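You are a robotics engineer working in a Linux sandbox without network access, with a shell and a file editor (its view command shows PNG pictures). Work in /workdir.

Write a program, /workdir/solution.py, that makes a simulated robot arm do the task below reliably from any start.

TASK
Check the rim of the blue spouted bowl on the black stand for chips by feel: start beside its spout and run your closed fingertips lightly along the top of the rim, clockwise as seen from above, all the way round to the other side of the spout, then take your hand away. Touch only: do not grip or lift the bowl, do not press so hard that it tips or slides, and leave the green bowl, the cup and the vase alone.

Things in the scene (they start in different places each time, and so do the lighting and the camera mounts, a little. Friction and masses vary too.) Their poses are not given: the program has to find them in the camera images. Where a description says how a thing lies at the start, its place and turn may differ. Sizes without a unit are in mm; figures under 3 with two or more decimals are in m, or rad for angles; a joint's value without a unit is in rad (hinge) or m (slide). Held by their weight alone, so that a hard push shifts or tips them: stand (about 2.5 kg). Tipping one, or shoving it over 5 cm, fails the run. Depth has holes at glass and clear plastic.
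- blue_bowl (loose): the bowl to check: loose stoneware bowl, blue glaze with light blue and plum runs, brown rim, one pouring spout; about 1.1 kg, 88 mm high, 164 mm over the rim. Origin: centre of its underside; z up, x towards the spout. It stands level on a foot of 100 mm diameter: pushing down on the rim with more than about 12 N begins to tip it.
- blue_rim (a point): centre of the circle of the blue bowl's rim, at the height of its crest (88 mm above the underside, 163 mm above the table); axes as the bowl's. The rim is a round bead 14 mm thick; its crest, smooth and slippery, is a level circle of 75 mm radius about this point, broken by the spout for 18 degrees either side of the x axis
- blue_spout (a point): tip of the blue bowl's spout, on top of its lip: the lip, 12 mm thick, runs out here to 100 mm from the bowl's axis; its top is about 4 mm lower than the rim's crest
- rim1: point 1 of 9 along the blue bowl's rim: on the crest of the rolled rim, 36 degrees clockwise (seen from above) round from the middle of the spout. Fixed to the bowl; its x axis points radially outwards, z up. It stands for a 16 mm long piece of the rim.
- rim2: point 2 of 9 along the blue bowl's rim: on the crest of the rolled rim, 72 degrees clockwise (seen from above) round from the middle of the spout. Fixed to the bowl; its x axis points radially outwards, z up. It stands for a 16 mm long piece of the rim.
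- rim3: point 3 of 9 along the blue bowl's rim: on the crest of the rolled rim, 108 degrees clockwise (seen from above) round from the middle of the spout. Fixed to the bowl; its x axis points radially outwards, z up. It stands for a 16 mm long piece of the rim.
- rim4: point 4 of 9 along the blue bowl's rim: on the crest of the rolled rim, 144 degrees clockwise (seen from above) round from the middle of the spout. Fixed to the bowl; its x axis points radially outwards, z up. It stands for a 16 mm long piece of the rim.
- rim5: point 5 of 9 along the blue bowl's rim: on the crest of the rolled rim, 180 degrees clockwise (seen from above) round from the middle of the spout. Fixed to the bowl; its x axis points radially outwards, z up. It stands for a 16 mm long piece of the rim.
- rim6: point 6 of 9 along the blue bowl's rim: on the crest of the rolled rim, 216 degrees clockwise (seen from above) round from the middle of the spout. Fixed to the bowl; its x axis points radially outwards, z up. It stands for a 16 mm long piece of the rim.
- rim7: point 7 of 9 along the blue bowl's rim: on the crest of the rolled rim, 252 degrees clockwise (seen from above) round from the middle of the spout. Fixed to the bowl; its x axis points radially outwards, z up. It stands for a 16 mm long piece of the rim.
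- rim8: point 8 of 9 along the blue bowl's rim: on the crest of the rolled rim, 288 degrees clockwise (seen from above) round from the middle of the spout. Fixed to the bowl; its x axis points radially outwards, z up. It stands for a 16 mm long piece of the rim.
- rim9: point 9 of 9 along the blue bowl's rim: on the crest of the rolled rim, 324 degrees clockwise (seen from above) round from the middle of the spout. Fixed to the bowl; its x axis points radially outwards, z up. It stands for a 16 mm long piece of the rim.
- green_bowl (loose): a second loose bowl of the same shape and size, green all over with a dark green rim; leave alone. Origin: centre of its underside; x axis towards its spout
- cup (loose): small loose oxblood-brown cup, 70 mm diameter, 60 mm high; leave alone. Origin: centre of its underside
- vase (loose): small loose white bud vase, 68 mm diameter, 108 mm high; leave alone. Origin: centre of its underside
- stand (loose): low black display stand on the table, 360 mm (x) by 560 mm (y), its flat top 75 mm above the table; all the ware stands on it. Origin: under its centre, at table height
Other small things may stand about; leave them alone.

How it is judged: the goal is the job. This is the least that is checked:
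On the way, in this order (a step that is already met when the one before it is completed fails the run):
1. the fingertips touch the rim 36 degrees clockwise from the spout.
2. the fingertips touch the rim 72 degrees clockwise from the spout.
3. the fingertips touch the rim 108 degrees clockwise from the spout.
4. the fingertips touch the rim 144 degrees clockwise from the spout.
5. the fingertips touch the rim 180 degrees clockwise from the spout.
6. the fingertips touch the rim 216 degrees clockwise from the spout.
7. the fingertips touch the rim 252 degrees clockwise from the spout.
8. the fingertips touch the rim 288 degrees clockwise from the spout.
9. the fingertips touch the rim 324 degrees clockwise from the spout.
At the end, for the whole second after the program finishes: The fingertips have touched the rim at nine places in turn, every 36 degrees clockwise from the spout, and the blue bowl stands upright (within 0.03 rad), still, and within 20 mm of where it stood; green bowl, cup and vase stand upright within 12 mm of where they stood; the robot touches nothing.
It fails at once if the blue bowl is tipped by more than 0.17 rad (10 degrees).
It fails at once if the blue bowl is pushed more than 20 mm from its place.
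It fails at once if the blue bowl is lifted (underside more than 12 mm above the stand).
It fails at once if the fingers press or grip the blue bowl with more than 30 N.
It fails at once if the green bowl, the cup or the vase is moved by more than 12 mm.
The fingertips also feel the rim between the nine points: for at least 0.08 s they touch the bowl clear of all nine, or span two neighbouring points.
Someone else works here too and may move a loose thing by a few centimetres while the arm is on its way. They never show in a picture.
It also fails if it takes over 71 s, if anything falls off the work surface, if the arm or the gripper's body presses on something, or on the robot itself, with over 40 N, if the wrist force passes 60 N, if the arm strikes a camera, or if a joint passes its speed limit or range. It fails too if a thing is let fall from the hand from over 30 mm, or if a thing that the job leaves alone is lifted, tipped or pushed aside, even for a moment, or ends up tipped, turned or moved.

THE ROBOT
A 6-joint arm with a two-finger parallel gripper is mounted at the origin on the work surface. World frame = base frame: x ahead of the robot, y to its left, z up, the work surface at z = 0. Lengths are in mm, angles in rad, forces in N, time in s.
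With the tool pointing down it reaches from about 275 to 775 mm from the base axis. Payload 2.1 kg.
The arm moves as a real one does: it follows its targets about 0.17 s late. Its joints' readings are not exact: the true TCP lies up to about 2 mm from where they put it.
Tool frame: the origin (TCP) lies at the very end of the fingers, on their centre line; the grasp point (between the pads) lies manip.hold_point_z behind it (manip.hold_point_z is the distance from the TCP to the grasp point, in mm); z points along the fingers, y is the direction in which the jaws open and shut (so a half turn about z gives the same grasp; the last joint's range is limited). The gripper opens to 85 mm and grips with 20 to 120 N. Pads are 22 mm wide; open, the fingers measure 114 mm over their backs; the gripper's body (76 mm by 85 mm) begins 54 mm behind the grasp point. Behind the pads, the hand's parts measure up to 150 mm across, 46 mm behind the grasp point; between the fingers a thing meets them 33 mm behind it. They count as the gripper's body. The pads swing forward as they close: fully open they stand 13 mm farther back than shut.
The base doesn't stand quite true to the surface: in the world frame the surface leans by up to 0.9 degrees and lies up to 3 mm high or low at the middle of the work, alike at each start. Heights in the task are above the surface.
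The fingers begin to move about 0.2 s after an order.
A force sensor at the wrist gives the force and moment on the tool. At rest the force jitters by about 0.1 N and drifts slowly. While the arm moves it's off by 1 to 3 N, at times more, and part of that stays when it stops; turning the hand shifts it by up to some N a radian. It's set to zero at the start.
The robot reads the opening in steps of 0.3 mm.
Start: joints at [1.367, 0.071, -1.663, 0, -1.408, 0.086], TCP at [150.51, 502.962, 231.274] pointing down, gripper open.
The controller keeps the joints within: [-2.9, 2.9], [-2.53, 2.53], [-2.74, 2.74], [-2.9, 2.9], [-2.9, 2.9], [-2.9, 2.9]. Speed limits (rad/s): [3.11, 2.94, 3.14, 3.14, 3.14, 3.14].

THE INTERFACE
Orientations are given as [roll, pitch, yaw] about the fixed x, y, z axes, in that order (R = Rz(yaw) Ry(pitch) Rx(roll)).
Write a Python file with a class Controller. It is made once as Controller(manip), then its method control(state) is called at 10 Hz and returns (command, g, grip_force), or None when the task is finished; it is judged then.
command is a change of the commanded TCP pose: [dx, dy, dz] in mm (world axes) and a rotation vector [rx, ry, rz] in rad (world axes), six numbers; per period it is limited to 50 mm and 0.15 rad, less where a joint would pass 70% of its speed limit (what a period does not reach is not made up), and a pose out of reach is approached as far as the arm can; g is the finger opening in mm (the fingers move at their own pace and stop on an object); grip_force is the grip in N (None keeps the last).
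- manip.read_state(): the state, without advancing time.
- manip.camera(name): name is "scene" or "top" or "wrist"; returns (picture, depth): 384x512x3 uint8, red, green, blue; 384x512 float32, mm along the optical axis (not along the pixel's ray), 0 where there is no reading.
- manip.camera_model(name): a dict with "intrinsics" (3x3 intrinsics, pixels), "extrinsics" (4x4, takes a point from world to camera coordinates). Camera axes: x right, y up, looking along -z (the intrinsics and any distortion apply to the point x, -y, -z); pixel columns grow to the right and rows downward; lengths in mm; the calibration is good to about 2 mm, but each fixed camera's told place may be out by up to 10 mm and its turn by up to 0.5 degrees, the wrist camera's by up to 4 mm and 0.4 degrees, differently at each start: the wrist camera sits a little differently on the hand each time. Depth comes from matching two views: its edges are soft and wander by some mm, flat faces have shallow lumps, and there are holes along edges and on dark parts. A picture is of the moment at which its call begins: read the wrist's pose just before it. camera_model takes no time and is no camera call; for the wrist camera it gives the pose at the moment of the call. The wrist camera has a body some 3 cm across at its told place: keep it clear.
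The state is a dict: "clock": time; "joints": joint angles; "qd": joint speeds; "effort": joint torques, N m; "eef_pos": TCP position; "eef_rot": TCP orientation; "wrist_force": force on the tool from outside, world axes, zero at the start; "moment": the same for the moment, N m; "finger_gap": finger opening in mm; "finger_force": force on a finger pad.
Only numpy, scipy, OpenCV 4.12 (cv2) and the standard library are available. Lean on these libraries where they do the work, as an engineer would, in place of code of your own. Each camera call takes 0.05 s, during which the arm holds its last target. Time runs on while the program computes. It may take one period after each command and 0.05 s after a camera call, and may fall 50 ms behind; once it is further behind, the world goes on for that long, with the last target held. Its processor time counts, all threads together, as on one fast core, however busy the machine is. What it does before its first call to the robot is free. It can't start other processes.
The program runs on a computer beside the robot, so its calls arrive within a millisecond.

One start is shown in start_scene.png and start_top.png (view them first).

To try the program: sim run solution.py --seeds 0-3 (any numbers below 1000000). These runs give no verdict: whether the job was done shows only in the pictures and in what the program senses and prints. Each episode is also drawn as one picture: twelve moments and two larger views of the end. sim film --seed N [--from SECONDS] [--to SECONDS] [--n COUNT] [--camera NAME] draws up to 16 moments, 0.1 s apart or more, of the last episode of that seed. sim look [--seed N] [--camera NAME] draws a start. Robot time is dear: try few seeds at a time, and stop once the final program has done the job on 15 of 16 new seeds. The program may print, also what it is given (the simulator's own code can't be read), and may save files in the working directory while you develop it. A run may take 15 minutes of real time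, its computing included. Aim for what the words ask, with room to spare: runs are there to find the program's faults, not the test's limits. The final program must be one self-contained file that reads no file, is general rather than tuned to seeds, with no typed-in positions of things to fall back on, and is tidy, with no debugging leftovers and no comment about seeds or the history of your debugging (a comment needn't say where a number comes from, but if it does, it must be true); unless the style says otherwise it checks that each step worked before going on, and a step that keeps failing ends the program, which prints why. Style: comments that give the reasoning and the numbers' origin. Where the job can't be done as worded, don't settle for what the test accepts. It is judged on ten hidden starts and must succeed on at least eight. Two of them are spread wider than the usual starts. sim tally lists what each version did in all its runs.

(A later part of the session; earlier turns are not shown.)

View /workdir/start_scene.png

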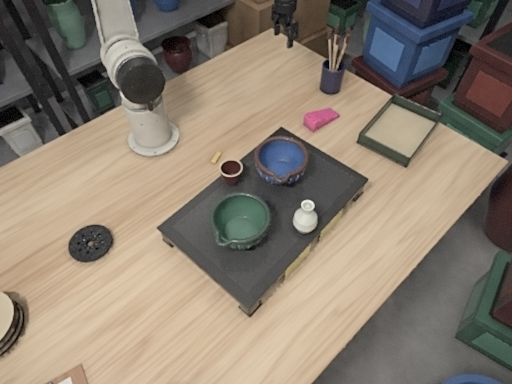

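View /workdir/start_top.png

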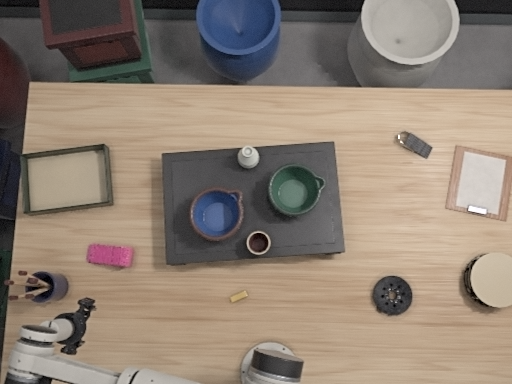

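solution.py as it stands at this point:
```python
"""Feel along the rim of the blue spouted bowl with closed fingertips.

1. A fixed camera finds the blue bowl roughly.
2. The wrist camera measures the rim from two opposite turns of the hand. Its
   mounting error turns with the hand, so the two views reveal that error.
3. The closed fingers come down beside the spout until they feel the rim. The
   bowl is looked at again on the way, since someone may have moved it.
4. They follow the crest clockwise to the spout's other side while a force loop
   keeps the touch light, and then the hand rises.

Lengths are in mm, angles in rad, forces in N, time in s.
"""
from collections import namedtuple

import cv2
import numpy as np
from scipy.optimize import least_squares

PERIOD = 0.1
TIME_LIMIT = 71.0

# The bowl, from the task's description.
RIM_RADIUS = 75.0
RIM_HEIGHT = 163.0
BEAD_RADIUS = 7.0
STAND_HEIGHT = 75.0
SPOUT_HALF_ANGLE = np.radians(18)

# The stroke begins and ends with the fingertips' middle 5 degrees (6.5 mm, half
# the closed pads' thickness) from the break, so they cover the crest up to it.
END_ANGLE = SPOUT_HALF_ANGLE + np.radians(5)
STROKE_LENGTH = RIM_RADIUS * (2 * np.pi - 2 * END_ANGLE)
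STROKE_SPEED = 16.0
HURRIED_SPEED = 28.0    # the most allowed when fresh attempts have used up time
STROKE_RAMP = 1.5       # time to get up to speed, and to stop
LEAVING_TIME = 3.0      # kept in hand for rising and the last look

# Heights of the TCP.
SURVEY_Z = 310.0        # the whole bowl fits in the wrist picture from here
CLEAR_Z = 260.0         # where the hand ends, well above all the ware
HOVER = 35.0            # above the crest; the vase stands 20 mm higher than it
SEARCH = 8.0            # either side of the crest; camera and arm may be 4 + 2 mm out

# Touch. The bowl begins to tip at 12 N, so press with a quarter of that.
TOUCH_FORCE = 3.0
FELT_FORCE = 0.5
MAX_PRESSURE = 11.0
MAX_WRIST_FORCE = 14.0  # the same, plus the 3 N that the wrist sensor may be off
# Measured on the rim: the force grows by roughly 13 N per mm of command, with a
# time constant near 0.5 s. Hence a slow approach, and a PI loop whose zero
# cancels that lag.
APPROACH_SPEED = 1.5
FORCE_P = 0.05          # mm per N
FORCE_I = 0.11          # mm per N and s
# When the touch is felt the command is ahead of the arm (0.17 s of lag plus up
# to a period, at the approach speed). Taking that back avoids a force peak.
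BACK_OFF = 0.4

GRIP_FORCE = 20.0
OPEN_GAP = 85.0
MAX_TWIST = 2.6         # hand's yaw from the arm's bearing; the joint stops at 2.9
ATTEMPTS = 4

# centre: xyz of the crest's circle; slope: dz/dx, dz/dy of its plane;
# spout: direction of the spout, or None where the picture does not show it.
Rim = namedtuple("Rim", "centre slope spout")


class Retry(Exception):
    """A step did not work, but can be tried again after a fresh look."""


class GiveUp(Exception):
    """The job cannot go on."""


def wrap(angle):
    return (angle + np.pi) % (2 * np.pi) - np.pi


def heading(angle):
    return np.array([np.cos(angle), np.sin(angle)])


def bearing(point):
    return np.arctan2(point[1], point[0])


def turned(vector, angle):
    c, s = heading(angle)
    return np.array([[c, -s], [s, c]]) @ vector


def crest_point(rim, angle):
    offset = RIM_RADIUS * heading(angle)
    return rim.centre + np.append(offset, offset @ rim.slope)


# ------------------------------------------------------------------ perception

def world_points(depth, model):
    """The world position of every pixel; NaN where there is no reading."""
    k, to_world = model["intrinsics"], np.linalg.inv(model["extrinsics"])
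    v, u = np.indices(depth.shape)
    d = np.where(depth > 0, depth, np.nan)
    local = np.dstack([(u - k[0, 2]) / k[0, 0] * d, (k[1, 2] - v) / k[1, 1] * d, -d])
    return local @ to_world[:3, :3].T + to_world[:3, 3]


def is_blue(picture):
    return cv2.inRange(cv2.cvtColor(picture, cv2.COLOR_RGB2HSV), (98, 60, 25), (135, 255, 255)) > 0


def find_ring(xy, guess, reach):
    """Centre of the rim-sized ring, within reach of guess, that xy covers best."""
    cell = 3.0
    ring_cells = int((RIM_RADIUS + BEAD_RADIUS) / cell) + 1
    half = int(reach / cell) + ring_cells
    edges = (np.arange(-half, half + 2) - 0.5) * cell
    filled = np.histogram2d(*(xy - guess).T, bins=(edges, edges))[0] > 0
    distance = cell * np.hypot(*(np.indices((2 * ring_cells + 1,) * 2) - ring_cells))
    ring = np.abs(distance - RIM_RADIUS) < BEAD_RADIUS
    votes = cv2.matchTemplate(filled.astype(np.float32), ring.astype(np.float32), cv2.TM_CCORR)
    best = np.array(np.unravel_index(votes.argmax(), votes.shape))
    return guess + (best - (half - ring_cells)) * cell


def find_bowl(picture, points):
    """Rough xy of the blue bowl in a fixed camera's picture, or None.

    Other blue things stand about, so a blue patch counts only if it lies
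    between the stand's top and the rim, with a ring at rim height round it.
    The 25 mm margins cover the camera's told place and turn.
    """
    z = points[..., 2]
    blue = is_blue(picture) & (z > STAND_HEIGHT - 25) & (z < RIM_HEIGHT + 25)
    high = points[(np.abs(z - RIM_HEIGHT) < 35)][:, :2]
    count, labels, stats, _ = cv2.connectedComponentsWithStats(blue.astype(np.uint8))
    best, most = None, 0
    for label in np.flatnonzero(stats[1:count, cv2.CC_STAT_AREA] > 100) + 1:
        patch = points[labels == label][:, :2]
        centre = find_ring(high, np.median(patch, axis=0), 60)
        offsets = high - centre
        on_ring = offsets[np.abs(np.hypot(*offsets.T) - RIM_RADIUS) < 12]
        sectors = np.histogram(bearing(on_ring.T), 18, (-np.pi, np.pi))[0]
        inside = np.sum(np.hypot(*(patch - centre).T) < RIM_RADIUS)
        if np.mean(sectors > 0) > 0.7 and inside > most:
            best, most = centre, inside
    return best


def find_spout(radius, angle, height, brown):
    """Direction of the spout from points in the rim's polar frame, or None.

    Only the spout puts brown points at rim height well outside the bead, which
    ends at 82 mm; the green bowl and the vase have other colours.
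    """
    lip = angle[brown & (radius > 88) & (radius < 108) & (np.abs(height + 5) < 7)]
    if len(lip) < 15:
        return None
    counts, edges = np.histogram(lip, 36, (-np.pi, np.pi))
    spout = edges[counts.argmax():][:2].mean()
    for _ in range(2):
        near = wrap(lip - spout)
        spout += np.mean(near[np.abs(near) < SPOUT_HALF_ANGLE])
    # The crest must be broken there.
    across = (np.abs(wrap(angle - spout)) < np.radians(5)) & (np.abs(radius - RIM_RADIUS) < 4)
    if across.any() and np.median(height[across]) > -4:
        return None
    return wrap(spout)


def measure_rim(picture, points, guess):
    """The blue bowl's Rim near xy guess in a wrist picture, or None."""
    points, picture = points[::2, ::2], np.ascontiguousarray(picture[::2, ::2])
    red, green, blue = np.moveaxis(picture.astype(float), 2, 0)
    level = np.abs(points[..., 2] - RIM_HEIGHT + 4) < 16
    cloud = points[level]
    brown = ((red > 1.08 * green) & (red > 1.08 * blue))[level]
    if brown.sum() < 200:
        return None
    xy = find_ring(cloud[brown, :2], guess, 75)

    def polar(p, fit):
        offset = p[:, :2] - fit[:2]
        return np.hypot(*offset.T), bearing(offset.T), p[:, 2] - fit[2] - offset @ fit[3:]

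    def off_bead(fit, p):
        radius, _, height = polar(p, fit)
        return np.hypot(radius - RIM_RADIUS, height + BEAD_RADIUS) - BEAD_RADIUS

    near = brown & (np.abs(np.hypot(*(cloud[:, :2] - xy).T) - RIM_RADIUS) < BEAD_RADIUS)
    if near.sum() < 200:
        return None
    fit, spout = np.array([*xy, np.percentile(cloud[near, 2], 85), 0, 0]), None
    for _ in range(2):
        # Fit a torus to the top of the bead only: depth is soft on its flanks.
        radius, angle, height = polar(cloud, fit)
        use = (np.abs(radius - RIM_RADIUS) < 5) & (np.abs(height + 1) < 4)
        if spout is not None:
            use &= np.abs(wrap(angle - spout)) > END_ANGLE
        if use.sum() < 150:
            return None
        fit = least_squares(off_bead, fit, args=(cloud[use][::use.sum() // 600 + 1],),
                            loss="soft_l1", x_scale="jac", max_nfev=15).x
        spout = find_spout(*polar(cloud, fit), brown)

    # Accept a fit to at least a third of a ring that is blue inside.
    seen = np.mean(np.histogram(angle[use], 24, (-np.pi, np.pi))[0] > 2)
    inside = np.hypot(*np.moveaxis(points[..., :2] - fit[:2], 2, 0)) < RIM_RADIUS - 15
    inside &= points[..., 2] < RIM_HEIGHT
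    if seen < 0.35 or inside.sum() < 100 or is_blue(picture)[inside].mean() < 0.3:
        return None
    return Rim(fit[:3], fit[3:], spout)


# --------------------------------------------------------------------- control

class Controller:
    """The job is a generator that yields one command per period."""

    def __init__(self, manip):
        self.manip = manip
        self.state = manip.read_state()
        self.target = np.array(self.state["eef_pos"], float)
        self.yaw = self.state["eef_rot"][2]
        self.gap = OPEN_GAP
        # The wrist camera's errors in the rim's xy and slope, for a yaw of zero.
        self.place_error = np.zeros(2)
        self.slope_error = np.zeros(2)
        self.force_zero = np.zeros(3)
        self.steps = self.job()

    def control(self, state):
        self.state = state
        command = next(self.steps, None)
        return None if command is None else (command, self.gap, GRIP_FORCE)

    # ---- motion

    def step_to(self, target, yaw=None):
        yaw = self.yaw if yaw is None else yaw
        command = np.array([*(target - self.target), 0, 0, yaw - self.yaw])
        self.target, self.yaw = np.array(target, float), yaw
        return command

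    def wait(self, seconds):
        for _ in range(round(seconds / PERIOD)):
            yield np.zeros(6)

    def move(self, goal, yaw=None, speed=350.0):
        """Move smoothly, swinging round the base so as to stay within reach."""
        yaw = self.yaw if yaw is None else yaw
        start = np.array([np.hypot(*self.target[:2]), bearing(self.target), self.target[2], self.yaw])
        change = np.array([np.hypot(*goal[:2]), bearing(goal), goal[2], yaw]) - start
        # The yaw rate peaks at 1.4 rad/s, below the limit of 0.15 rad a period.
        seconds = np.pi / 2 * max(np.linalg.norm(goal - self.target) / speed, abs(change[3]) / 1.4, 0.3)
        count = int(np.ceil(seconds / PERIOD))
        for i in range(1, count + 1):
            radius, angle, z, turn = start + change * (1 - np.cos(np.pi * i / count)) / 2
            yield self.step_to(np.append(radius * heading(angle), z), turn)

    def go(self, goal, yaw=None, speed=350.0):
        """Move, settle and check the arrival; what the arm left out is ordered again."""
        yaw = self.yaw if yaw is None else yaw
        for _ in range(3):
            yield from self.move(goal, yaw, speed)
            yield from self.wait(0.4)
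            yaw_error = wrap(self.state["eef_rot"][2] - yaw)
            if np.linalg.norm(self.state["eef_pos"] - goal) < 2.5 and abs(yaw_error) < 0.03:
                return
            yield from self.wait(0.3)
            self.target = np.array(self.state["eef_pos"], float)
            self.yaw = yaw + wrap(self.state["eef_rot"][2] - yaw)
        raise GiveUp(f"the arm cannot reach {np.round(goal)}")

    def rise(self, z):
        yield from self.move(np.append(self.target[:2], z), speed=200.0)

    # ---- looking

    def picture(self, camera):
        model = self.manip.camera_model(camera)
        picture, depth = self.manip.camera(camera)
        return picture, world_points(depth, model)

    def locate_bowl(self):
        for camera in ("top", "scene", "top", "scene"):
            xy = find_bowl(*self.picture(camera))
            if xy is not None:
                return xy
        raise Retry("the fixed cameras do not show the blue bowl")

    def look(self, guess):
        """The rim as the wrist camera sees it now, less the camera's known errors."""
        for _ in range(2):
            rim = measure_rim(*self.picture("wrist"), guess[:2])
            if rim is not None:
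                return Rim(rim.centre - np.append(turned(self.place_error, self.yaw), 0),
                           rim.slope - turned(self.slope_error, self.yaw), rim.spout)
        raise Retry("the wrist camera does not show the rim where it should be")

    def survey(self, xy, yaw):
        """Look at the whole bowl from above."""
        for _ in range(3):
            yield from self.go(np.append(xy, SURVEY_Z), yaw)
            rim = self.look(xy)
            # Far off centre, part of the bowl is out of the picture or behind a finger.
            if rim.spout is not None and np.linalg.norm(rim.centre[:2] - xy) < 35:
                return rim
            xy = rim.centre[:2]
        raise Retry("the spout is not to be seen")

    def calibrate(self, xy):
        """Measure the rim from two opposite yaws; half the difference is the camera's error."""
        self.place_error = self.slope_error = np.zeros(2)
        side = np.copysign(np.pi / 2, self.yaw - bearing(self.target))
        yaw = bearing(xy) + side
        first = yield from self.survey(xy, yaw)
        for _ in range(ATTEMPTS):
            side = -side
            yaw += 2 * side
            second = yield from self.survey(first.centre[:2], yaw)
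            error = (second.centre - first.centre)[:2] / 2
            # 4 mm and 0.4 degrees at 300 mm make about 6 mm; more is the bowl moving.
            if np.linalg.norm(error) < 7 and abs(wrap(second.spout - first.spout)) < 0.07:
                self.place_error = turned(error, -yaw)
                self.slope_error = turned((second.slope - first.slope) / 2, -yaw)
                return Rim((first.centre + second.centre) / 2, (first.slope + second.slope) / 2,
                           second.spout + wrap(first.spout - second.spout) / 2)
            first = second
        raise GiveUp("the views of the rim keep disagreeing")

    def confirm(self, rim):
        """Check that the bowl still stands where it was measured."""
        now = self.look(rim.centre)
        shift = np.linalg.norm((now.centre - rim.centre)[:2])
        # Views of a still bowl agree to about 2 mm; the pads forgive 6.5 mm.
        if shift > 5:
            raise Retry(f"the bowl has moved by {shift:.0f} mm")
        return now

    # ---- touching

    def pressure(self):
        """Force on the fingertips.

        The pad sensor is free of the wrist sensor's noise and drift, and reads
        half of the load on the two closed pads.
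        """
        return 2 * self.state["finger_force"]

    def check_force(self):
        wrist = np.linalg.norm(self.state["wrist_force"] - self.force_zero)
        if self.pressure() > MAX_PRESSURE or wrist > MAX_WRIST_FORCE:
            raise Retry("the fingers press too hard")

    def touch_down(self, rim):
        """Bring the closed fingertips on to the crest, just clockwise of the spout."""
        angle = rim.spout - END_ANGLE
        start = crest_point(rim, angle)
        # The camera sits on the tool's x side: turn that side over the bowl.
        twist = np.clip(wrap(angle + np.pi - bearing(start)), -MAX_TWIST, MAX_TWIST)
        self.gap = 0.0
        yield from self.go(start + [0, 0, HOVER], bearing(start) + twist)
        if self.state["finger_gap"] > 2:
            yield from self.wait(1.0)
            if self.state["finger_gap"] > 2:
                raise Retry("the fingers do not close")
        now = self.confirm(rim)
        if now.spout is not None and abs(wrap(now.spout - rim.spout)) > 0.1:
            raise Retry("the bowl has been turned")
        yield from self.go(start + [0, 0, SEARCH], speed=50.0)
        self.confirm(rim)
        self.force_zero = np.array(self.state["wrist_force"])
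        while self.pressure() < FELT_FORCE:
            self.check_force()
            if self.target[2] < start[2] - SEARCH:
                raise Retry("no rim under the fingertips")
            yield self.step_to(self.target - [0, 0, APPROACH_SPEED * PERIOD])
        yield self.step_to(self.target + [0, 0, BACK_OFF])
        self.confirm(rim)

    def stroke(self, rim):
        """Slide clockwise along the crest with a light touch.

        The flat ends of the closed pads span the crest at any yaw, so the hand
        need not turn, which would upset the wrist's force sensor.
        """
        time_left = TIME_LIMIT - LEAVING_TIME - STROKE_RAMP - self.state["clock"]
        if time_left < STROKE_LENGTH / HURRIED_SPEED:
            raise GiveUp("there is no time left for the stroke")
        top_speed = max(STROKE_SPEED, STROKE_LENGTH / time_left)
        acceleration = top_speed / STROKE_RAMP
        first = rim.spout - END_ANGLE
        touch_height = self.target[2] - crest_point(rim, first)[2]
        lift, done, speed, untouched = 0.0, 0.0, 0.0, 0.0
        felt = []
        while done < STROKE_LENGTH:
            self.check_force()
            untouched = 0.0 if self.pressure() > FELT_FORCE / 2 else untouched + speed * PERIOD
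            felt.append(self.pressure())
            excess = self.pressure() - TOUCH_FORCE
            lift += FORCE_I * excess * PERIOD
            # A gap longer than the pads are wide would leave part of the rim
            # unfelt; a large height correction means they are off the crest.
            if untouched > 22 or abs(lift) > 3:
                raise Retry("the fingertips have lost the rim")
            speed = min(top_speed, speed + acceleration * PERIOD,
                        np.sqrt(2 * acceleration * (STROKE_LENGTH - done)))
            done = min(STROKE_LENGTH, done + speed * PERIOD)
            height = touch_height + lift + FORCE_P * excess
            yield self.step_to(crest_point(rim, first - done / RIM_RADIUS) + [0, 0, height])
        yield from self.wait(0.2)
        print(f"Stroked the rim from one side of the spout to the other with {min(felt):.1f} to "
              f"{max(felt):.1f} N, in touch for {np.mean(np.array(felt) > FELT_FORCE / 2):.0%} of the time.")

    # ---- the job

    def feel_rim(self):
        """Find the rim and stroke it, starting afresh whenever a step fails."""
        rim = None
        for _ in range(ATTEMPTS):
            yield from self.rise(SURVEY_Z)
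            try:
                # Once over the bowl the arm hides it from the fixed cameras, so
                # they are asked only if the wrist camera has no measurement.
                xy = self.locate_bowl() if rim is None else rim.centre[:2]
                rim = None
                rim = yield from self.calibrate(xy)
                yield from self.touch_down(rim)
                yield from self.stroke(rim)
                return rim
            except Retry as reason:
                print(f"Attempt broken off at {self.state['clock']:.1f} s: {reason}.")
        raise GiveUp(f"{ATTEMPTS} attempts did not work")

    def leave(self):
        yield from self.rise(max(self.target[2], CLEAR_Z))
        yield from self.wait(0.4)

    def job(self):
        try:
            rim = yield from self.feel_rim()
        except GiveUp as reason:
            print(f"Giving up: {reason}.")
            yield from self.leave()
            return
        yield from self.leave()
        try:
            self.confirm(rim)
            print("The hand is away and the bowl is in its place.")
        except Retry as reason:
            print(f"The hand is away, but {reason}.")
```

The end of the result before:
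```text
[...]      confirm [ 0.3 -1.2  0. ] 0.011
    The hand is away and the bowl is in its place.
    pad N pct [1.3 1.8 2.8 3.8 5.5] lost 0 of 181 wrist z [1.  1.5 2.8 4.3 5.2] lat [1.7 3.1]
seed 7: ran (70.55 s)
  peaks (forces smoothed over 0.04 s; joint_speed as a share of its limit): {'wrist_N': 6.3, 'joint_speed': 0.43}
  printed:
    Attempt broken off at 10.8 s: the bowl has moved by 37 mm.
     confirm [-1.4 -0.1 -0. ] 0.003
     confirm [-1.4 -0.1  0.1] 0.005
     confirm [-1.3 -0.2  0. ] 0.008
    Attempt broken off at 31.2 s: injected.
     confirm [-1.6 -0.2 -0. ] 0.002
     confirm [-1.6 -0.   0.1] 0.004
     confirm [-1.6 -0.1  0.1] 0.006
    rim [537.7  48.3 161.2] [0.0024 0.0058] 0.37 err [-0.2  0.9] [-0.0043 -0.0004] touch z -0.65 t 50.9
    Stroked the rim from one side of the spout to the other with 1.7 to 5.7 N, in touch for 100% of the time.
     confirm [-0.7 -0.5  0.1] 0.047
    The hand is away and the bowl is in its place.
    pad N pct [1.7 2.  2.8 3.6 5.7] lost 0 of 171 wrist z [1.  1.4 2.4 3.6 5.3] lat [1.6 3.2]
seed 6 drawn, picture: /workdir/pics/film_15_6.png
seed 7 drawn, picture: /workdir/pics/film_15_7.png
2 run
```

```bash
cd /workdir; sed -i 's/^LEAVING_TIME = 3.0 /LEAVING_TIME = 4.5 /' solution.py; sim run solution.py --seeds 100-107
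```

```text
seed 100: ran (46.65 s)
  peaks (forces smoothed over 0.04 s; joint_speed as a share of its limit): {'wrist_N': 5.64, 'joint_speed': 0.45}
  printed:
    Stroked the rim from one side of the spout to the other with 1.9 to 5.4 N, in touch for 100% of the time.
    The hand is away and the bowl is in its place.
seed 101: ran (49.85 s)
  peaks (forces smoothed over 0.04 s; joint_speed as a share of its limit): {'wrist_N': 5.71, 'joint_speed': 0.45}
  printed:
    Stroked the rim from one side of the spout to the other with 1.3 to 5.1 N, in touch for 100% of the time.
    The hand is away and the bowl is in its place.
seed 102: ran (43.85 s)
  peaks (forces smoothed over 0.04 s; joint_speed as a share of its limit): {'wrist_N': 5.65, 'joint_speed': 0.43}
  printed:
    Stroked the rim from one side of the spout to the other with 1.7 to 5.1 N, in touch for 100% of the time.
    The hand is away and the bowl is in its place.
seed 103: ran (45.75 s)
  peaks (forces smoothed over 0.04 s; joint_speed as a share of its limit): {'wrist_N': 5.42, 'joint_speed': 0.43}
  printed:
    Stroked the rim from one side of the spout to the other with 1.2 to 4.5 N, in touch for 100% of the time.
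    The hand is away and the bowl is in its place.
seed 104: ran (51.05 s)
  peaks (forces smoothed over 0.04 s; joint_speed as a share of its limit): {'wrist_N': 5.48, 'joint_speed': 0.44}
  printed:
    Stroked the rim from one side of the spout to the other with 1.3 to 4.7 N, in touch for 100% of the time.
    The hand is away and the bowl is in its place.
seed 105: ran (48.35 s)
  peaks (forces smoothed over 0.04 s; joint_speed as a share of its limit): {'wrist_N': 5.72, 'joint_speed': 0.43}
  printed:
    Stroked the rim from one side of the spout to the other with 1.2 to 5.3 N, in touch for 100% of the time.
    The hand is away and the bowl is in its place.
seed 106: ran (48.25 s)
  peaks (forces smoothed over 0.04 s; joint_speed as a share of its limit): {'wrist_N': 5.88, 'joint_speed': 0.44}
  printed:
    Stroked the rim from one side of the spout to the other with 1.7 to 5.7 N, in touch for 100% of the time.
    The hand is away and the bowl is in its place.
seed 107: ran (47.25 s)
  peaks (forces smoothed over 0.04 s; joint_speed as a share of its limit): {'wrist_N': 6.18, 'joint_speed': 0.43}
  printed:
    Stroked the rim from one side of the spout to the other with 1.5 to 5.4 N, in touch for 100% of the time.
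    The hand is away and the bowl is in its place.
seed 100 drawn, picture: /workdir/pics/film_23_100.png
seed 101 drawn, picture: /workdir/pics/film_23_101.png
seed 102 drawn, picture: /workdir/pics/film_23_102.png
seed 103 drawn, picture: /workdir/pics/film_23_103.png
seed 104 drawn, picture: /workdir/pics/film_23_104.png
seed 105 drawn, picture: /workdir/pics/film_23_105.png
seed 106 drawn, picture: /workdir/pics/film_23_106.png
seed 107 drawn, picture: /workdir/pics/film_23_107.png
8 run
```

```bash
cd /workdir; sim film --seed 104 --from 0 --to 51 --n 16 --camera wrist; ls -t pics | head -1; cp pics/$(ls -t pics | head -1) dev/a.png
```

View /workdir/dev/a.png

```text
picture: /workdir/pics/part_0_104.png
part_0_104.png
```

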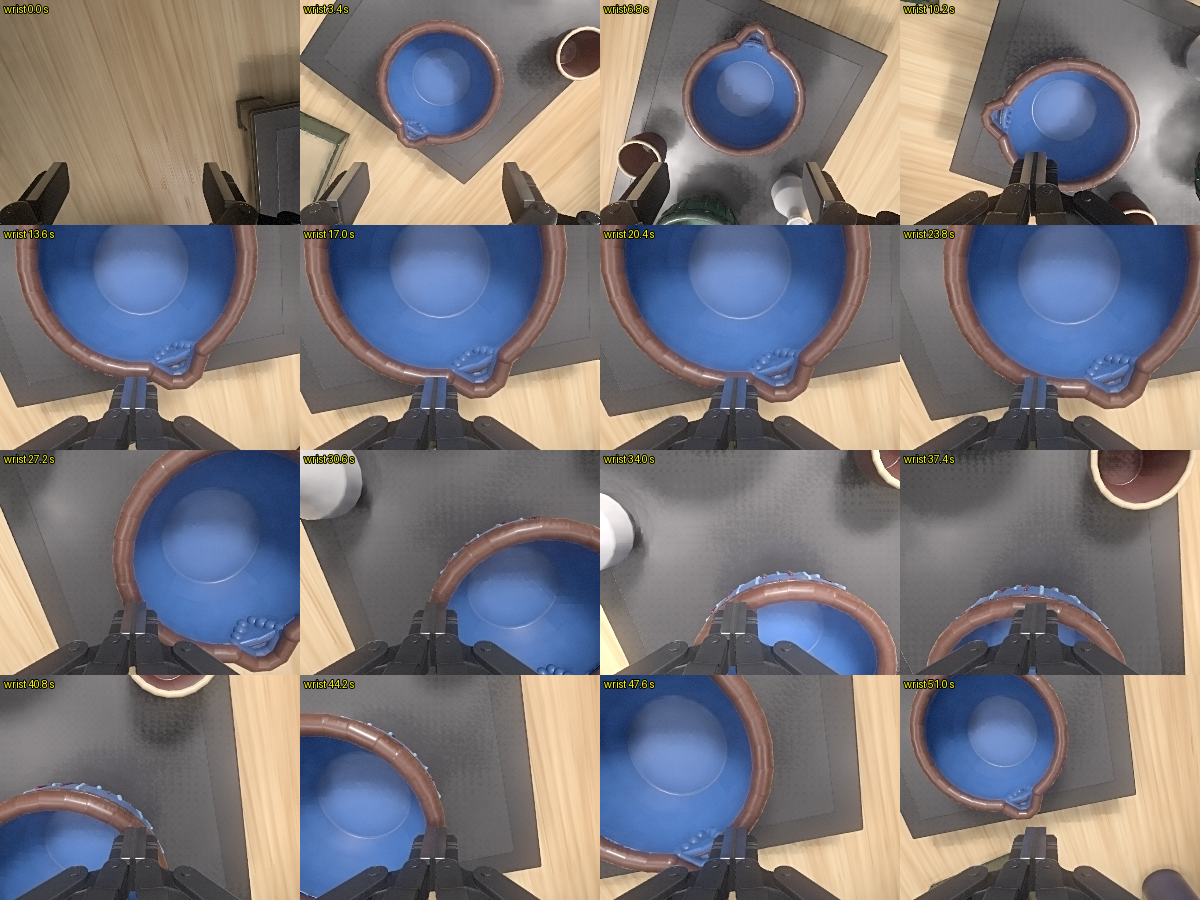

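```bash
cd /workdir; sim run solution.py --seeds 108-115 | grep -v drawn; sim tally; python3 - <<'E'
import cv2,glob,numpy as np
T=[]
for s in range(100,116):
    im=cv2.imread(glob.glob(f'pics/film_*_{s}.png')[0])
    T.append(np.hstack([im[30:210,60:260],im[480:660,960:1160]]))
cv2.imwrite('dev/a.png',np.vstack([np.hstack(T[i:i+4]) for i in range(0,16,4)]))
E
cat solution.py
```

View /workdir/dev/a.png

```text
seed 108: ran (45.05 s)
  peaks (forces smoothed over 0.04 s; joint_speed as a share of its limit): {'wrist_N': 6.37, 'joint_speed': 0.42}
  printed:
    Stroked the rim from one side of the spout to the other with 1.6 to 5.9 N, in touch for 100% of the time.
    The hand is away and the bowl is in its place.
seed 109: ran (46.35 s)
  peaks (forces smoothed over 0.04 s; joint_speed as a share of its limit): {'wrist_N': 5.9, 'joint_speed': 0.42}
  printed:
    Stroked the rim from one side of the spout to the other with 1.6 to 5.4 N, in touch for 100% of the time.
    The hand is away and the bowl is in its place.
seed 110: ran (51.05 s)
  peaks (forces smoothed over 0.04 s; joint_speed as a share of its limit): {'wrist_N': 5.73, 'joint_speed': 0.44}
  printed:
    Stroked the rim from one side of the spout to the other with 1.5 to 5.6 N, in touch for 100% of the time.
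    The hand is away and the bowl is in its place.
seed 111: ran (49.65 s)
  peaks (forces smoothed over 0.04 s; joint_speed as a share of its limit): {'wrist_N': 5.75, 'joint_speed': 0.43}
  printed:
    Stroked the rim from one side of the spout to the other with 1.7 to 5.1 N, in touch for 100% of the time.
    The hand is away and the bowl is in its place.
seed 112: ran (46.85 s)
  peaks (forces smoothed over 0.04 s; joint_speed as a share of its limit): {'wrist_N': 5.88, 'joint_speed': 0.43}
  printed:
    Stroked the rim from one side of the spout to the other with 1.2 to 5.0 N, in touch for 100% of the time.
    The hand is away and the bowl is in its place.
seed 113: ran (47.35 s)
  peaks (forces smoothed over 0.04 s; joint_speed as a share of its limit): {'wrist_N': 5.98, 'joint_speed': 0.43}
  printed:
    Stroked the rim from one side of the spout to the other with 1.3 to 5.3 N, in touch for 100% of the time.
    The hand is away and the bowl is in its place.
seed 114: ran (48.85 s)
  peaks (forces smoothed over 0.04 s; joint_speed as a share of its limit): {'wrist_N': 5.7, 'joint_speed': 0.45}
  printed:
    Stroked the rim from one side of the spout to the other with 1.2 to 5.0 N, in touch for 100% of the time.
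    The hand is away and the bowl is in its place.
seed 115: ran (43.95 s)
  peaks (forces smoothed over 0.04 s; joint_speed as a share of its limit): {'wrist_N': 6.08, 'joint_speed': 0.42}
  printed:
    Stroked the rim from one side of the spout to the other with 1.6 to 5.5 N, in touch for 100% of the time.
    The hand is away and the bowl is in its place.
8 run
version 1, dev/grab.py: 6 runs, on seeds 0-5; peak wrist force 0 N, highest fall 0 mm, largest shift of a thing to be left alone 0 mm
version 2, dev/e1.py: 1 runs, on seeds 1; peak wrist force 6 N, highest fall 0 mm, largest shift of a thing to be left alone 0 mm
version 3, dev/run.py: 2 runs, on seeds 1,4; peak wrist force 9 N, highest fall 0 mm, largest shift of a thing to be left alone 0 mm
version 4, dev/run.py: 4 runs, on seeds 0,2-3,5; peak wrist force 6 N, highest fall 0 mm, largest shift of a thing to be left alone 0 mm
version 5, dev/run.py: 2 runs, on seeds 6-7; peak wrist force 6 N, highest fall 0 mm, largest shift of a thing to be left alone 0 mm
version 6, solution.py as it stands: 16 runs, on seeds 100-115; peak wrist force 6 N, highest fall 0 mm, largest shift of a thing to be left alone 0 mm
"""Feel along the rim of the blue spouted bowl with closed fingertips.

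1. A fixed camera finds the blue bowl roughly.
2. The wrist camera measures the rim from two opposite turns of the hand. Its
   mounting error turns with the hand, so the two views reveal that error.
3. The closed fingers come down beside the spout until they feel the rim. The
   bowl is looked at again on the way, since someone may have moved it.
4. They follow the crest clockwise to the spout's other side while a force loop
   keeps the touch light, and then the hand rises.

Lengths are in mm, angles in rad, forces in N, time in s.
"""
from collections import namedtuple

import cv2
import numpy as np
from scipy.optimize import least_squares

PERIOD = 0.1
TIME_LIMIT = 71.0

# The bowl, from the task's description.
RIM_RADIUS = 75.0
RIM_HEIGHT = 163.0
BEAD_RADIUS = 7.0
STAND_HEIGHT = 75.0
SPOUT_HALF_ANGLE = np.radians(18)

# The stroke begins and ends with the fingertips' middle 5 degrees (6.5 mm, half
# the closed pads' thickness) from the break, so they cover the crest up to it.
END_ANGLE = SPOUT_HALF_ANGLE + np.radians(5)
STROKE_LENGTH = RIM_RADIUS * (2 * np.pi - 2 * END_ANGLE)
STROKE_SPEED = 16.0
HURRIED_SPEED = 28.0    # the most allowed when fresh attempts have used up time
STROKE_RAMP = 1.5       # time to get up to speed, and to stop
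LEAVING_TIME = 4.5      # kept in hand for rising and the last look

# Heights of the TCP.
SURVEY_Z = 310.0        # the whole bowl fits in the wrist picture from here
CLEAR_Z = 260.0         # where the hand ends, well above all the ware
HOVER = 35.0            # above the crest; the vase stands 20 mm higher than it
SEARCH = 8.0            # either side of the crest; camera and arm may be 4 + 2 mm out

# Touch. The bowl begins to tip at 12 N, so press with a quarter of that.
TOUCH_FORCE = 3.0
FELT_FORCE = 0.5
MAX_PRESSURE = 11.0
MAX_WRIST_FORCE = 14.0  # the same, plus the 3 N that the wrist sensor may be off
# Measured on the rim: the force grows by roughly 13 N per mm of command, with a
# time constant near 0.5 s. Hence a slow approach, and a PI loop whose zero
# cancels that lag.
APPROACH_SPEED = 1.5
FORCE_P = 0.05          # mm per N
FORCE_I = 0.11          # mm per N and s
# When the touch is felt the command is ahead of the arm (0.17 s of lag plus up
# to a period, at the approach speed). Taking that back avoids a force peak.
BACK_OFF = 0.4

GRIP_FORCE = 20.0
OPEN_GAP = 85.0
MAX_TWIST = 2.6         # hand's yaw from the arm's bearing; the joint stops at 2.9
ATTEMPTS = 4

# centre: xyz of the crest's circle; slope: dz/dx, dz/dy of its plane;
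# spout: direction of the spout, or None where the picture does not show it.
Rim = namedtuple("Rim", "centre slope spout")


class Retry(Exception):
    """A step did not work, but can be tried again after a fresh look."""


class GiveUp(Exception):
    """The job cannot go on."""


def wrap(angle):
    return (angle + np.pi) % (2 * np.pi) - np.pi


def heading(angle):
    return np.array([np.cos(angle), np.sin(angle)])


def bearing(point):
    return np.arctan2(point[1], point[0])


def turned(vector, angle):
    c, s = heading(angle)
    return np.array([[c, -s], [s, c]]) @ vector


def crest_point(rim, angle):
    offset = RIM_RADIUS * heading(angle)
    return rim.centre + np.append(offset, offset @ rim.slope)


# ------------------------------------------------------------------ perception

def world_points(depth, model):
    """The world position of every pixel; NaN where there is no reading."""
    k, to_world = model["intrinsics"], np.linalg.inv(model["extrinsics"])
    v, u = np.indices(depth.shape)
    d = np.where(depth > 0, depth, np.nan)
    local = np.dstack([(u - k[0, 2]) / k[0, 0] * d, (k[1, 2] - v) / k[1, 1] * d, -d])
    return local @ to_world[:3, :3].T + to_world[:3, 3]


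def is_blue(picture):
    return cv2.inRange(cv2.cvtColor(picture, cv2.COLOR_RGB2HSV), (98, 60, 25), (135, 255, 255)) > 0


def find_ring(xy, guess, reach):
    """Centre of the rim-sized ring, within reach of guess, that xy covers best."""
    cell = 3.0
    ring_cells = int((RIM_RADIUS + BEAD_RADIUS) / cell) + 1
    half = int(reach / cell) + ring_cells
    edges = (np.arange(-half, half + 2) - 0.5) * cell
    filled = np.histogram2d(*(xy - guess).T, bins=(edges, edges))[0] > 0
    distance = cell * np.hypot(*(np.indices((2 * ring_cells + 1,) * 2) - ring_cells))
    ring = np.abs(distance - RIM_RADIUS) < BEAD_RADIUS
    votes = cv2.matchTemplate(filled.astype(np.float32), ring.astype(np.float32), cv2.TM_CCORR)
    best = np.array(np.unravel_index(votes.argmax(), votes.shape))
    return guess + (best - (half - ring_cells)) * cell


def find_bowl(picture, points):
    """Rough xy of the blue bowl in a fixed camera's picture, or None.

    Other blue things stand about, so a blue patch counts only if it lies
    between the stand's top and the rim, with a ring at rim height round it.
    The 25 mm margins cover the camera's told place and turn.
    """
    z = points[..., 2]
    blue = is_blue(picture) & (z > STAND_HEIGHT - 25) & (z < RIM_HEIGHT + 25)
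    high = points[(np.abs(z - RIM_HEIGHT) < 35)][:, :2]
    count, labels, stats, _ = cv2.connectedComponentsWithStats(blue.astype(np.uint8))
    best, most = None, 0
    for label in np.flatnonzero(stats[1:count, cv2.CC_STAT_AREA] > 100) + 1:
        patch = points[labels == label][:, :2]
        centre = find_ring(high, np.median(patch, axis=0), 60)
        offsets = high - centre
        on_ring = offsets[np.abs(np.hypot(*offsets.T) - RIM_RADIUS) < 12]
        sectors = np.histogram(bearing(on_ring.T), 18, (-np.pi, np.pi))[0]
        inside = np.sum(np.hypot(*(patch - centre).T) < RIM_RADIUS)
        if np.mean(sectors > 0) > 0.7 and inside > most:
            best, most = centre, inside
    return best


def find_spout(radius, angle, height, brown):
    """Direction of the spout from points in the rim's polar frame, or None.

    Only the spout puts brown points at rim height well outside the bead, which
    ends at 82 mm; the green bowl and the vase have other colours.
    """
    lip = angle[brown & (radius > 88) & (radius < 108) & (np.abs(height + 5) < 7)]
    if len(lip) < 15:
        return None
    counts, edges = np.histogram(lip, 36, (-np.pi, np.pi))
    spout = edges[counts.argmax():][:2].mean()
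    for _ in range(2):
        near = wrap(lip - spout)
        spout += np.mean(near[np.abs(near) < SPOUT_HALF_ANGLE])
    # The crest must be broken there.
    across = (np.abs(wrap(angle - spout)) < np.radians(5)) & (np.abs(radius - RIM_RADIUS) < 4)
    if across.any() and np.median(height[across]) > -4:
        return None
    return wrap(spout)


def measure_rim(picture, points, guess):
    """The blue bowl's Rim near xy guess in a wrist picture, or None."""
    points, picture = points[::2, ::2], np.ascontiguousarray(picture[::2, ::2])
    red, green, blue = np.moveaxis(picture.astype(float), 2, 0)
    level = np.abs(points[..., 2] - RIM_HEIGHT + 4) < 16
    cloud = points[level]
    brown = ((red > 1.08 * green) & (red > 1.08 * blue))[level]
    if brown.sum() < 200:
        return None
    xy = find_ring(cloud[brown, :2], guess, 75)

    def polar(p, fit):
        offset = p[:, :2] - fit[:2]
        return np.hypot(*offset.T), bearing(offset.T), p[:, 2] - fit[2] - offset @ fit[3:]

    def off_bead(fit, p):
        radius, _, height = polar(p, fit)
        return np.hypot(radius - RIM_RADIUS, height + BEAD_RADIUS) - BEAD_RADIUS

    near = brown & (np.abs(np.hypot(*(cloud[:, :2] - xy).T) - RIM_RADIUS) < BEAD_RADIUS)
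    if near.sum() < 200:
        return None
    fit, spout = np.array([*xy, np.percentile(cloud[near, 2], 85), 0, 0]), None
    for _ in range(2):
        # Fit a torus to the top of the bead only: depth is soft on its flanks.
        radius, angle, height = polar(cloud, fit)
        use = (np.abs(radius - RIM_RADIUS) < 5) & (np.abs(height + 1) < 4)
        if spout is not None:
            use &= np.abs(wrap(angle - spout)) > END_ANGLE
        if use.sum() < 150:
            return None
        fit = least_squares(off_bead, fit, args=(cloud[use][::use.sum() // 600 + 1],),
                            loss="soft_l1", x_scale="jac", max_nfev=15).x
        spout = find_spout(*polar(cloud, fit), brown)

    # Accept a fit to at least a third of a ring that is blue inside.
    seen = np.mean(np.histogram(angle[use], 24, (-np.pi, np.pi))[0] > 2)
    inside = np.hypot(*np.moveaxis(points[..., :2] - fit[:2], 2, 0)) < RIM_RADIUS - 15
    inside &= points[..., 2] < RIM_HEIGHT
    if seen < 0.35 or inside.sum() < 100 or is_blue(picture)[inside].mean() < 0.3:
        return None
    return Rim(fit[:3], fit[3:], spout)


# --------------------------------------------------------------------- control

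class Controller:
    """The job is a generator that yields one command per period."""

    def __init__(self, manip):
        self.manip = manip
        self.state = manip.read_state()
        self.target = np.array(self.state["eef_pos"], float)
        self.yaw = self.state["eef_rot"][2]
        self.gap = OPEN_GAP
        # The wrist camera's errors in the rim's xy and slope, for a yaw of zero.
        self.place_error = np.zeros(2)
        self.slope_error = np.zeros(2)
        self.force_zero = np.zeros(3)
        self.steps = self.job()

    def control(self, state):
        self.state = state
        command = next(self.steps, None)
        return None if command is None else (command, self.gap, GRIP_FORCE)

    # ---- motion

    def step_to(self, target, yaw=None):
        yaw = self.yaw if yaw is None else yaw
        command = np.array([*(target - self.target), 0, 0, yaw - self.yaw])
        self.target, self.yaw = np.array(target, float), yaw
        return command

    def wait(self, seconds):
        for _ in range(round(seconds / PERIOD)):
            yield np.zeros(6)

    def move(self, goal, yaw=None, speed=350.0):
        """Move smoothly, swinging round the base so as to stay within reach."""
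        yaw = self.yaw if yaw is None else yaw
        start = np.array([np.hypot(*self.target[:2]), bearing(self.target), self.target[2], self.yaw])
        change = np.array([np.hypot(*goal[:2]), bearing(goal), goal[2], yaw]) - start
        # The yaw rate peaks at 1.4 rad/s, below the limit of 0.15 rad a period.
        seconds = np.pi / 2 * max(np.linalg.norm(goal - self.target) / speed, abs(change[3]) / 1.4, 0.3)
        count = int(np.ceil(seconds / PERIOD))
        for i in range(1, count + 1):
            radius, angle, z, turn = start + change * (1 - np.cos(np.pi * i / count)) / 2
            yield self.step_to(np.append(radius * heading(angle), z), turn)

    def go(self, goal, yaw=None, speed=350.0):
        """Move, settle and check the arrival; what the arm left out is ordered again."""
        yaw = self.yaw if yaw is None else yaw
        for _ in range(3):
            yield from self.move(goal, yaw, speed)
            yield from self.wait(0.4)
            yaw_error = wrap(self.state["eef_rot"][2] - yaw)
            if np.linalg.norm(self.state["eef_pos"] - goal) < 2.5 and abs(yaw_error) < 0.03:
                return
            yield from self.wait(0.3)
            self.target = np.array(self.state["eef_pos"], float)
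            self.yaw = yaw + wrap(self.state["eef_rot"][2] - yaw)
        raise GiveUp(f"the arm cannot reach {np.round(goal)}")

    def rise(self, z):
        yield from self.move(np.append(self.target[:2], z), speed=200.0)

    # ---- looking

    def picture(self, camera):
        model = self.manip.camera_model(camera)
        picture, depth = self.manip.camera(camera)
        return picture, world_points(depth, model)

    def locate_bowl(self):
        for camera in ("top", "scene", "top", "scene"):
            xy = find_bowl(*self.picture(camera))
            if xy is not None:
                return xy
        raise Retry("the fixed cameras do not show the blue bowl")

    def look(self, guess):
        """The rim as the wrist camera sees it now, less the camera's known errors."""
        for _ in range(2):
            rim = measure_rim(*self.picture("wrist"), guess[:2])
            if rim is not None:
                return Rim(rim.centre - np.append(turned(self.place_error, self.yaw), 0),
                           rim.slope - turned(self.slope_error, self.yaw), rim.spout)
        raise Retry("the wrist camera does not show the rim where it should be")

    def survey(self, xy, yaw):
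        """Look at the whole bowl from above."""
        for _ in range(3):
            yield from self.go(np.append(xy, SURVEY_Z), yaw)
            rim = self.look(xy)
            # Far off centre, part of the bowl is out of the picture or behind a finger.
            if rim.spout is not None and np.linalg.norm(rim.centre[:2] - xy) < 35:
                return rim
            xy = rim.centre[:2]
        raise Retry("the spout is not to be seen")

    def calibrate(self, xy):
        """Measure the rim from two opposite yaws; half the difference is the camera's error."""
        self.place_error = self.slope_error = np.zeros(2)
        side = np.copysign(np.pi / 2, self.yaw - bearing(self.target))
        yaw = bearing(xy) + side
        first = yield from self.survey(xy, yaw)
        for _ in range(ATTEMPTS):
            side = -side
            yaw += 2 * side
            second = yield from self.survey(first.centre[:2], yaw)
            error = (second.centre - first.centre)[:2] / 2
            # 4 mm and 0.4 degrees at 300 mm make about 6 mm; more is the bowl moving.
            if np.linalg.norm(error) < 7 and abs(wrap(second.spout - first.spout)) < 0.07:
                self.place_error = turned(error, -yaw)
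                self.slope_error = turned((second.slope - first.slope) / 2, -yaw)
                return Rim((first.centre + second.centre) / 2, (first.slope + second.slope) / 2,
                           second.spout + wrap(first.spout - second.spout) / 2)
            first = second
        raise GiveUp("the views of the rim keep disagreeing")

    def confirm(self, rim):
        """Check that the bowl still stands where it was measured."""
        now = self.look(rim.centre)
        shift = np.linalg.norm((now.centre - rim.centre)[:2])
        # Views of a still bowl agree to about 2 mm; the pads forgive 6.5 mm.
        if shift > 5:
            raise Retry(f"the bowl has moved by {shift:.0f} mm")
        return now

    # ---- touching

    def pressure(self):
        """Force on the fingertips.

        The pad sensor is free of the wrist sensor's noise and drift, and reads
        half of the load on the two closed pads.
        """
        return 2 * self.state["finger_force"]

    def check_force(self):
        wrist = np.linalg.norm(self.state["wrist_force"] - self.force_zero)
        if self.pressure() > MAX_PRESSURE or wrist > MAX_WRIST_FORCE:
            raise Retry("the fingers press too hard")

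    def touch_down(self, rim):
        """Bring the closed fingertips on to the crest, just clockwise of the spout."""
        angle = rim.spout - END_ANGLE
        start = crest_point(rim, angle)
        # The camera sits on the tool's x side: turn that side over the bowl.
        twist = np.clip(wrap(angle + np.pi - bearing(start)), -MAX_TWIST, MAX_TWIST)
        self.gap = 0.0
        yield from self.go(start + [0, 0, HOVER], bearing(start) + twist)
        if self.state["finger_gap"] > 2:
            yield from self.wait(1.0)
            if self.state["finger_gap"] > 2:
                raise Retry("the fingers do not close")
        now = self.confirm(rim)
        if now.spout is not None and abs(wrap(now.spout - rim.spout)) > 0.1:
            raise Retry("the bowl has been turned")
        yield from self.go(start + [0, 0, SEARCH], speed=50.0)
        self.confirm(rim)
        self.force_zero = np.array(self.state["wrist_force"])
        while self.pressure() < FELT_FORCE:
            self.check_force()
            if self.target[2] < start[2] - SEARCH:
                raise Retry("no rim under the fingertips")
            yield self.step_to(self.target - [0, 0, APPROACH_SPEED * PERIOD])
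        yield self.step_to(self.target + [0, 0, BACK_OFF])
        self.confirm(rim)

    def stroke(self, rim):
        """Slide clockwise along the crest with a light touch.

        The flat ends of the closed pads span the crest at any yaw, so the hand
        need not turn, which would upset the wrist's force sensor.
        """
        time_left = TIME_LIMIT - LEAVING_TIME - STROKE_RAMP - self.state["clock"]
        if time_left < STROKE_LENGTH / HURRIED_SPEED:
            raise GiveUp("there is no time left for the stroke")
        top_speed = max(STROKE_SPEED, STROKE_LENGTH / time_left)
        acceleration = top_speed / STROKE_RAMP
        first = rim.spout - END_ANGLE
        touch_height = self.target[2] - crest_point(rim, first)[2]
        lift, done, speed, untouched = 0.0, 0.0, 0.0, 0.0
        felt = []
        while done < STROKE_LENGTH:
            self.check_force()
            untouched = 0.0 if self.pressure() > FELT_FORCE / 2 else untouched + speed * PERIOD
            felt.append(self.pressure())
            excess = self.pressure() - TOUCH_FORCE
            lift += FORCE_I * excess * PERIOD
            # A gap longer than the pads are wide would leave part of the rim
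            # unfelt; a large height correction means they are off the crest.
            if untouched > 22 or abs(lift) > 3:
                raise Retry("the fingertips have lost the rim")
            speed = min(top_speed, speed + acceleration * PERIOD,
                        np.sqrt(2 * acceleration * (STROKE_LENGTH - done)))
            done = min(STROKE_LENGTH, done + speed * PERIOD)
            height = touch_height + lift + FORCE_P * excess
            yield self.step_to(crest_point(rim, first - done / RIM_RADIUS) + [0, 0, height])
        yield from self.wait(0.2)
        print(f"Stroked the rim from one side of the spout to the other with {min(felt):.1f} to "
              f"{max(felt):.1f} N, in touch for {np.mean(np.array(felt) > FELT_FORCE / 2):.0%} of the time.")

    # ---- the job

    def feel_rim(self):
        """Find the rim and stroke it, starting afresh whenever a step fails."""
        rim = None
        for _ in range(ATTEMPTS):
            yield from self.rise(SURVEY_Z)
            try:
                # Once over the bowl the arm hides it from the fixed cameras, so
                # they are asked only if the wrist camera has no measurement.
                xy = self.locate_bowl() if rim is None else rim.centre[:2]
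                rim = None
                rim = yield from self.calibrate(xy)
                yield from self.touch_down(rim)
                yield from self.stroke(rim)
                return rim
            except Retry as reason:
                print(f"Attempt broken off at {self.state['clock']:.1f} s: {reason}.")
        raise GiveUp(f"{ATTEMPTS} attempts did not work")

    def leave(self):
        yield from self.rise(max(self.target[2], CLEAR_Z))
        yield from self.wait(0.4)

    def job(self):
        try:
            rim = yield from self.feel_rim()
        except GiveUp as reason:
            print(f"Giving up: {reason}.")
            yield from self.leave()
            return
        yield from self.leave()
        try:
            self.confirm(rim)
            print("The hand is away and the bowl is in its place.")
        except Retry as reason:
            print(f"The hand is away, but {reason}.")
```

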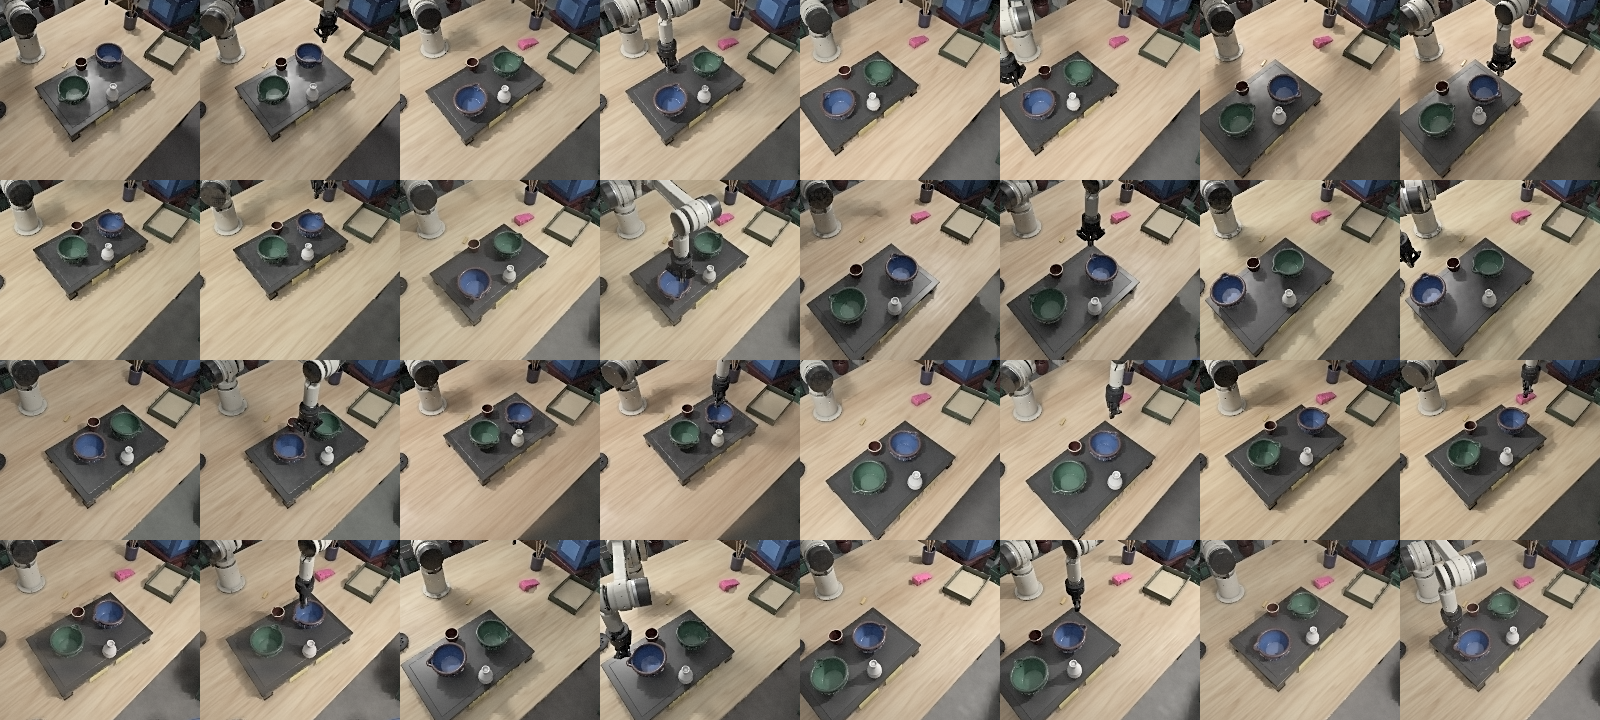

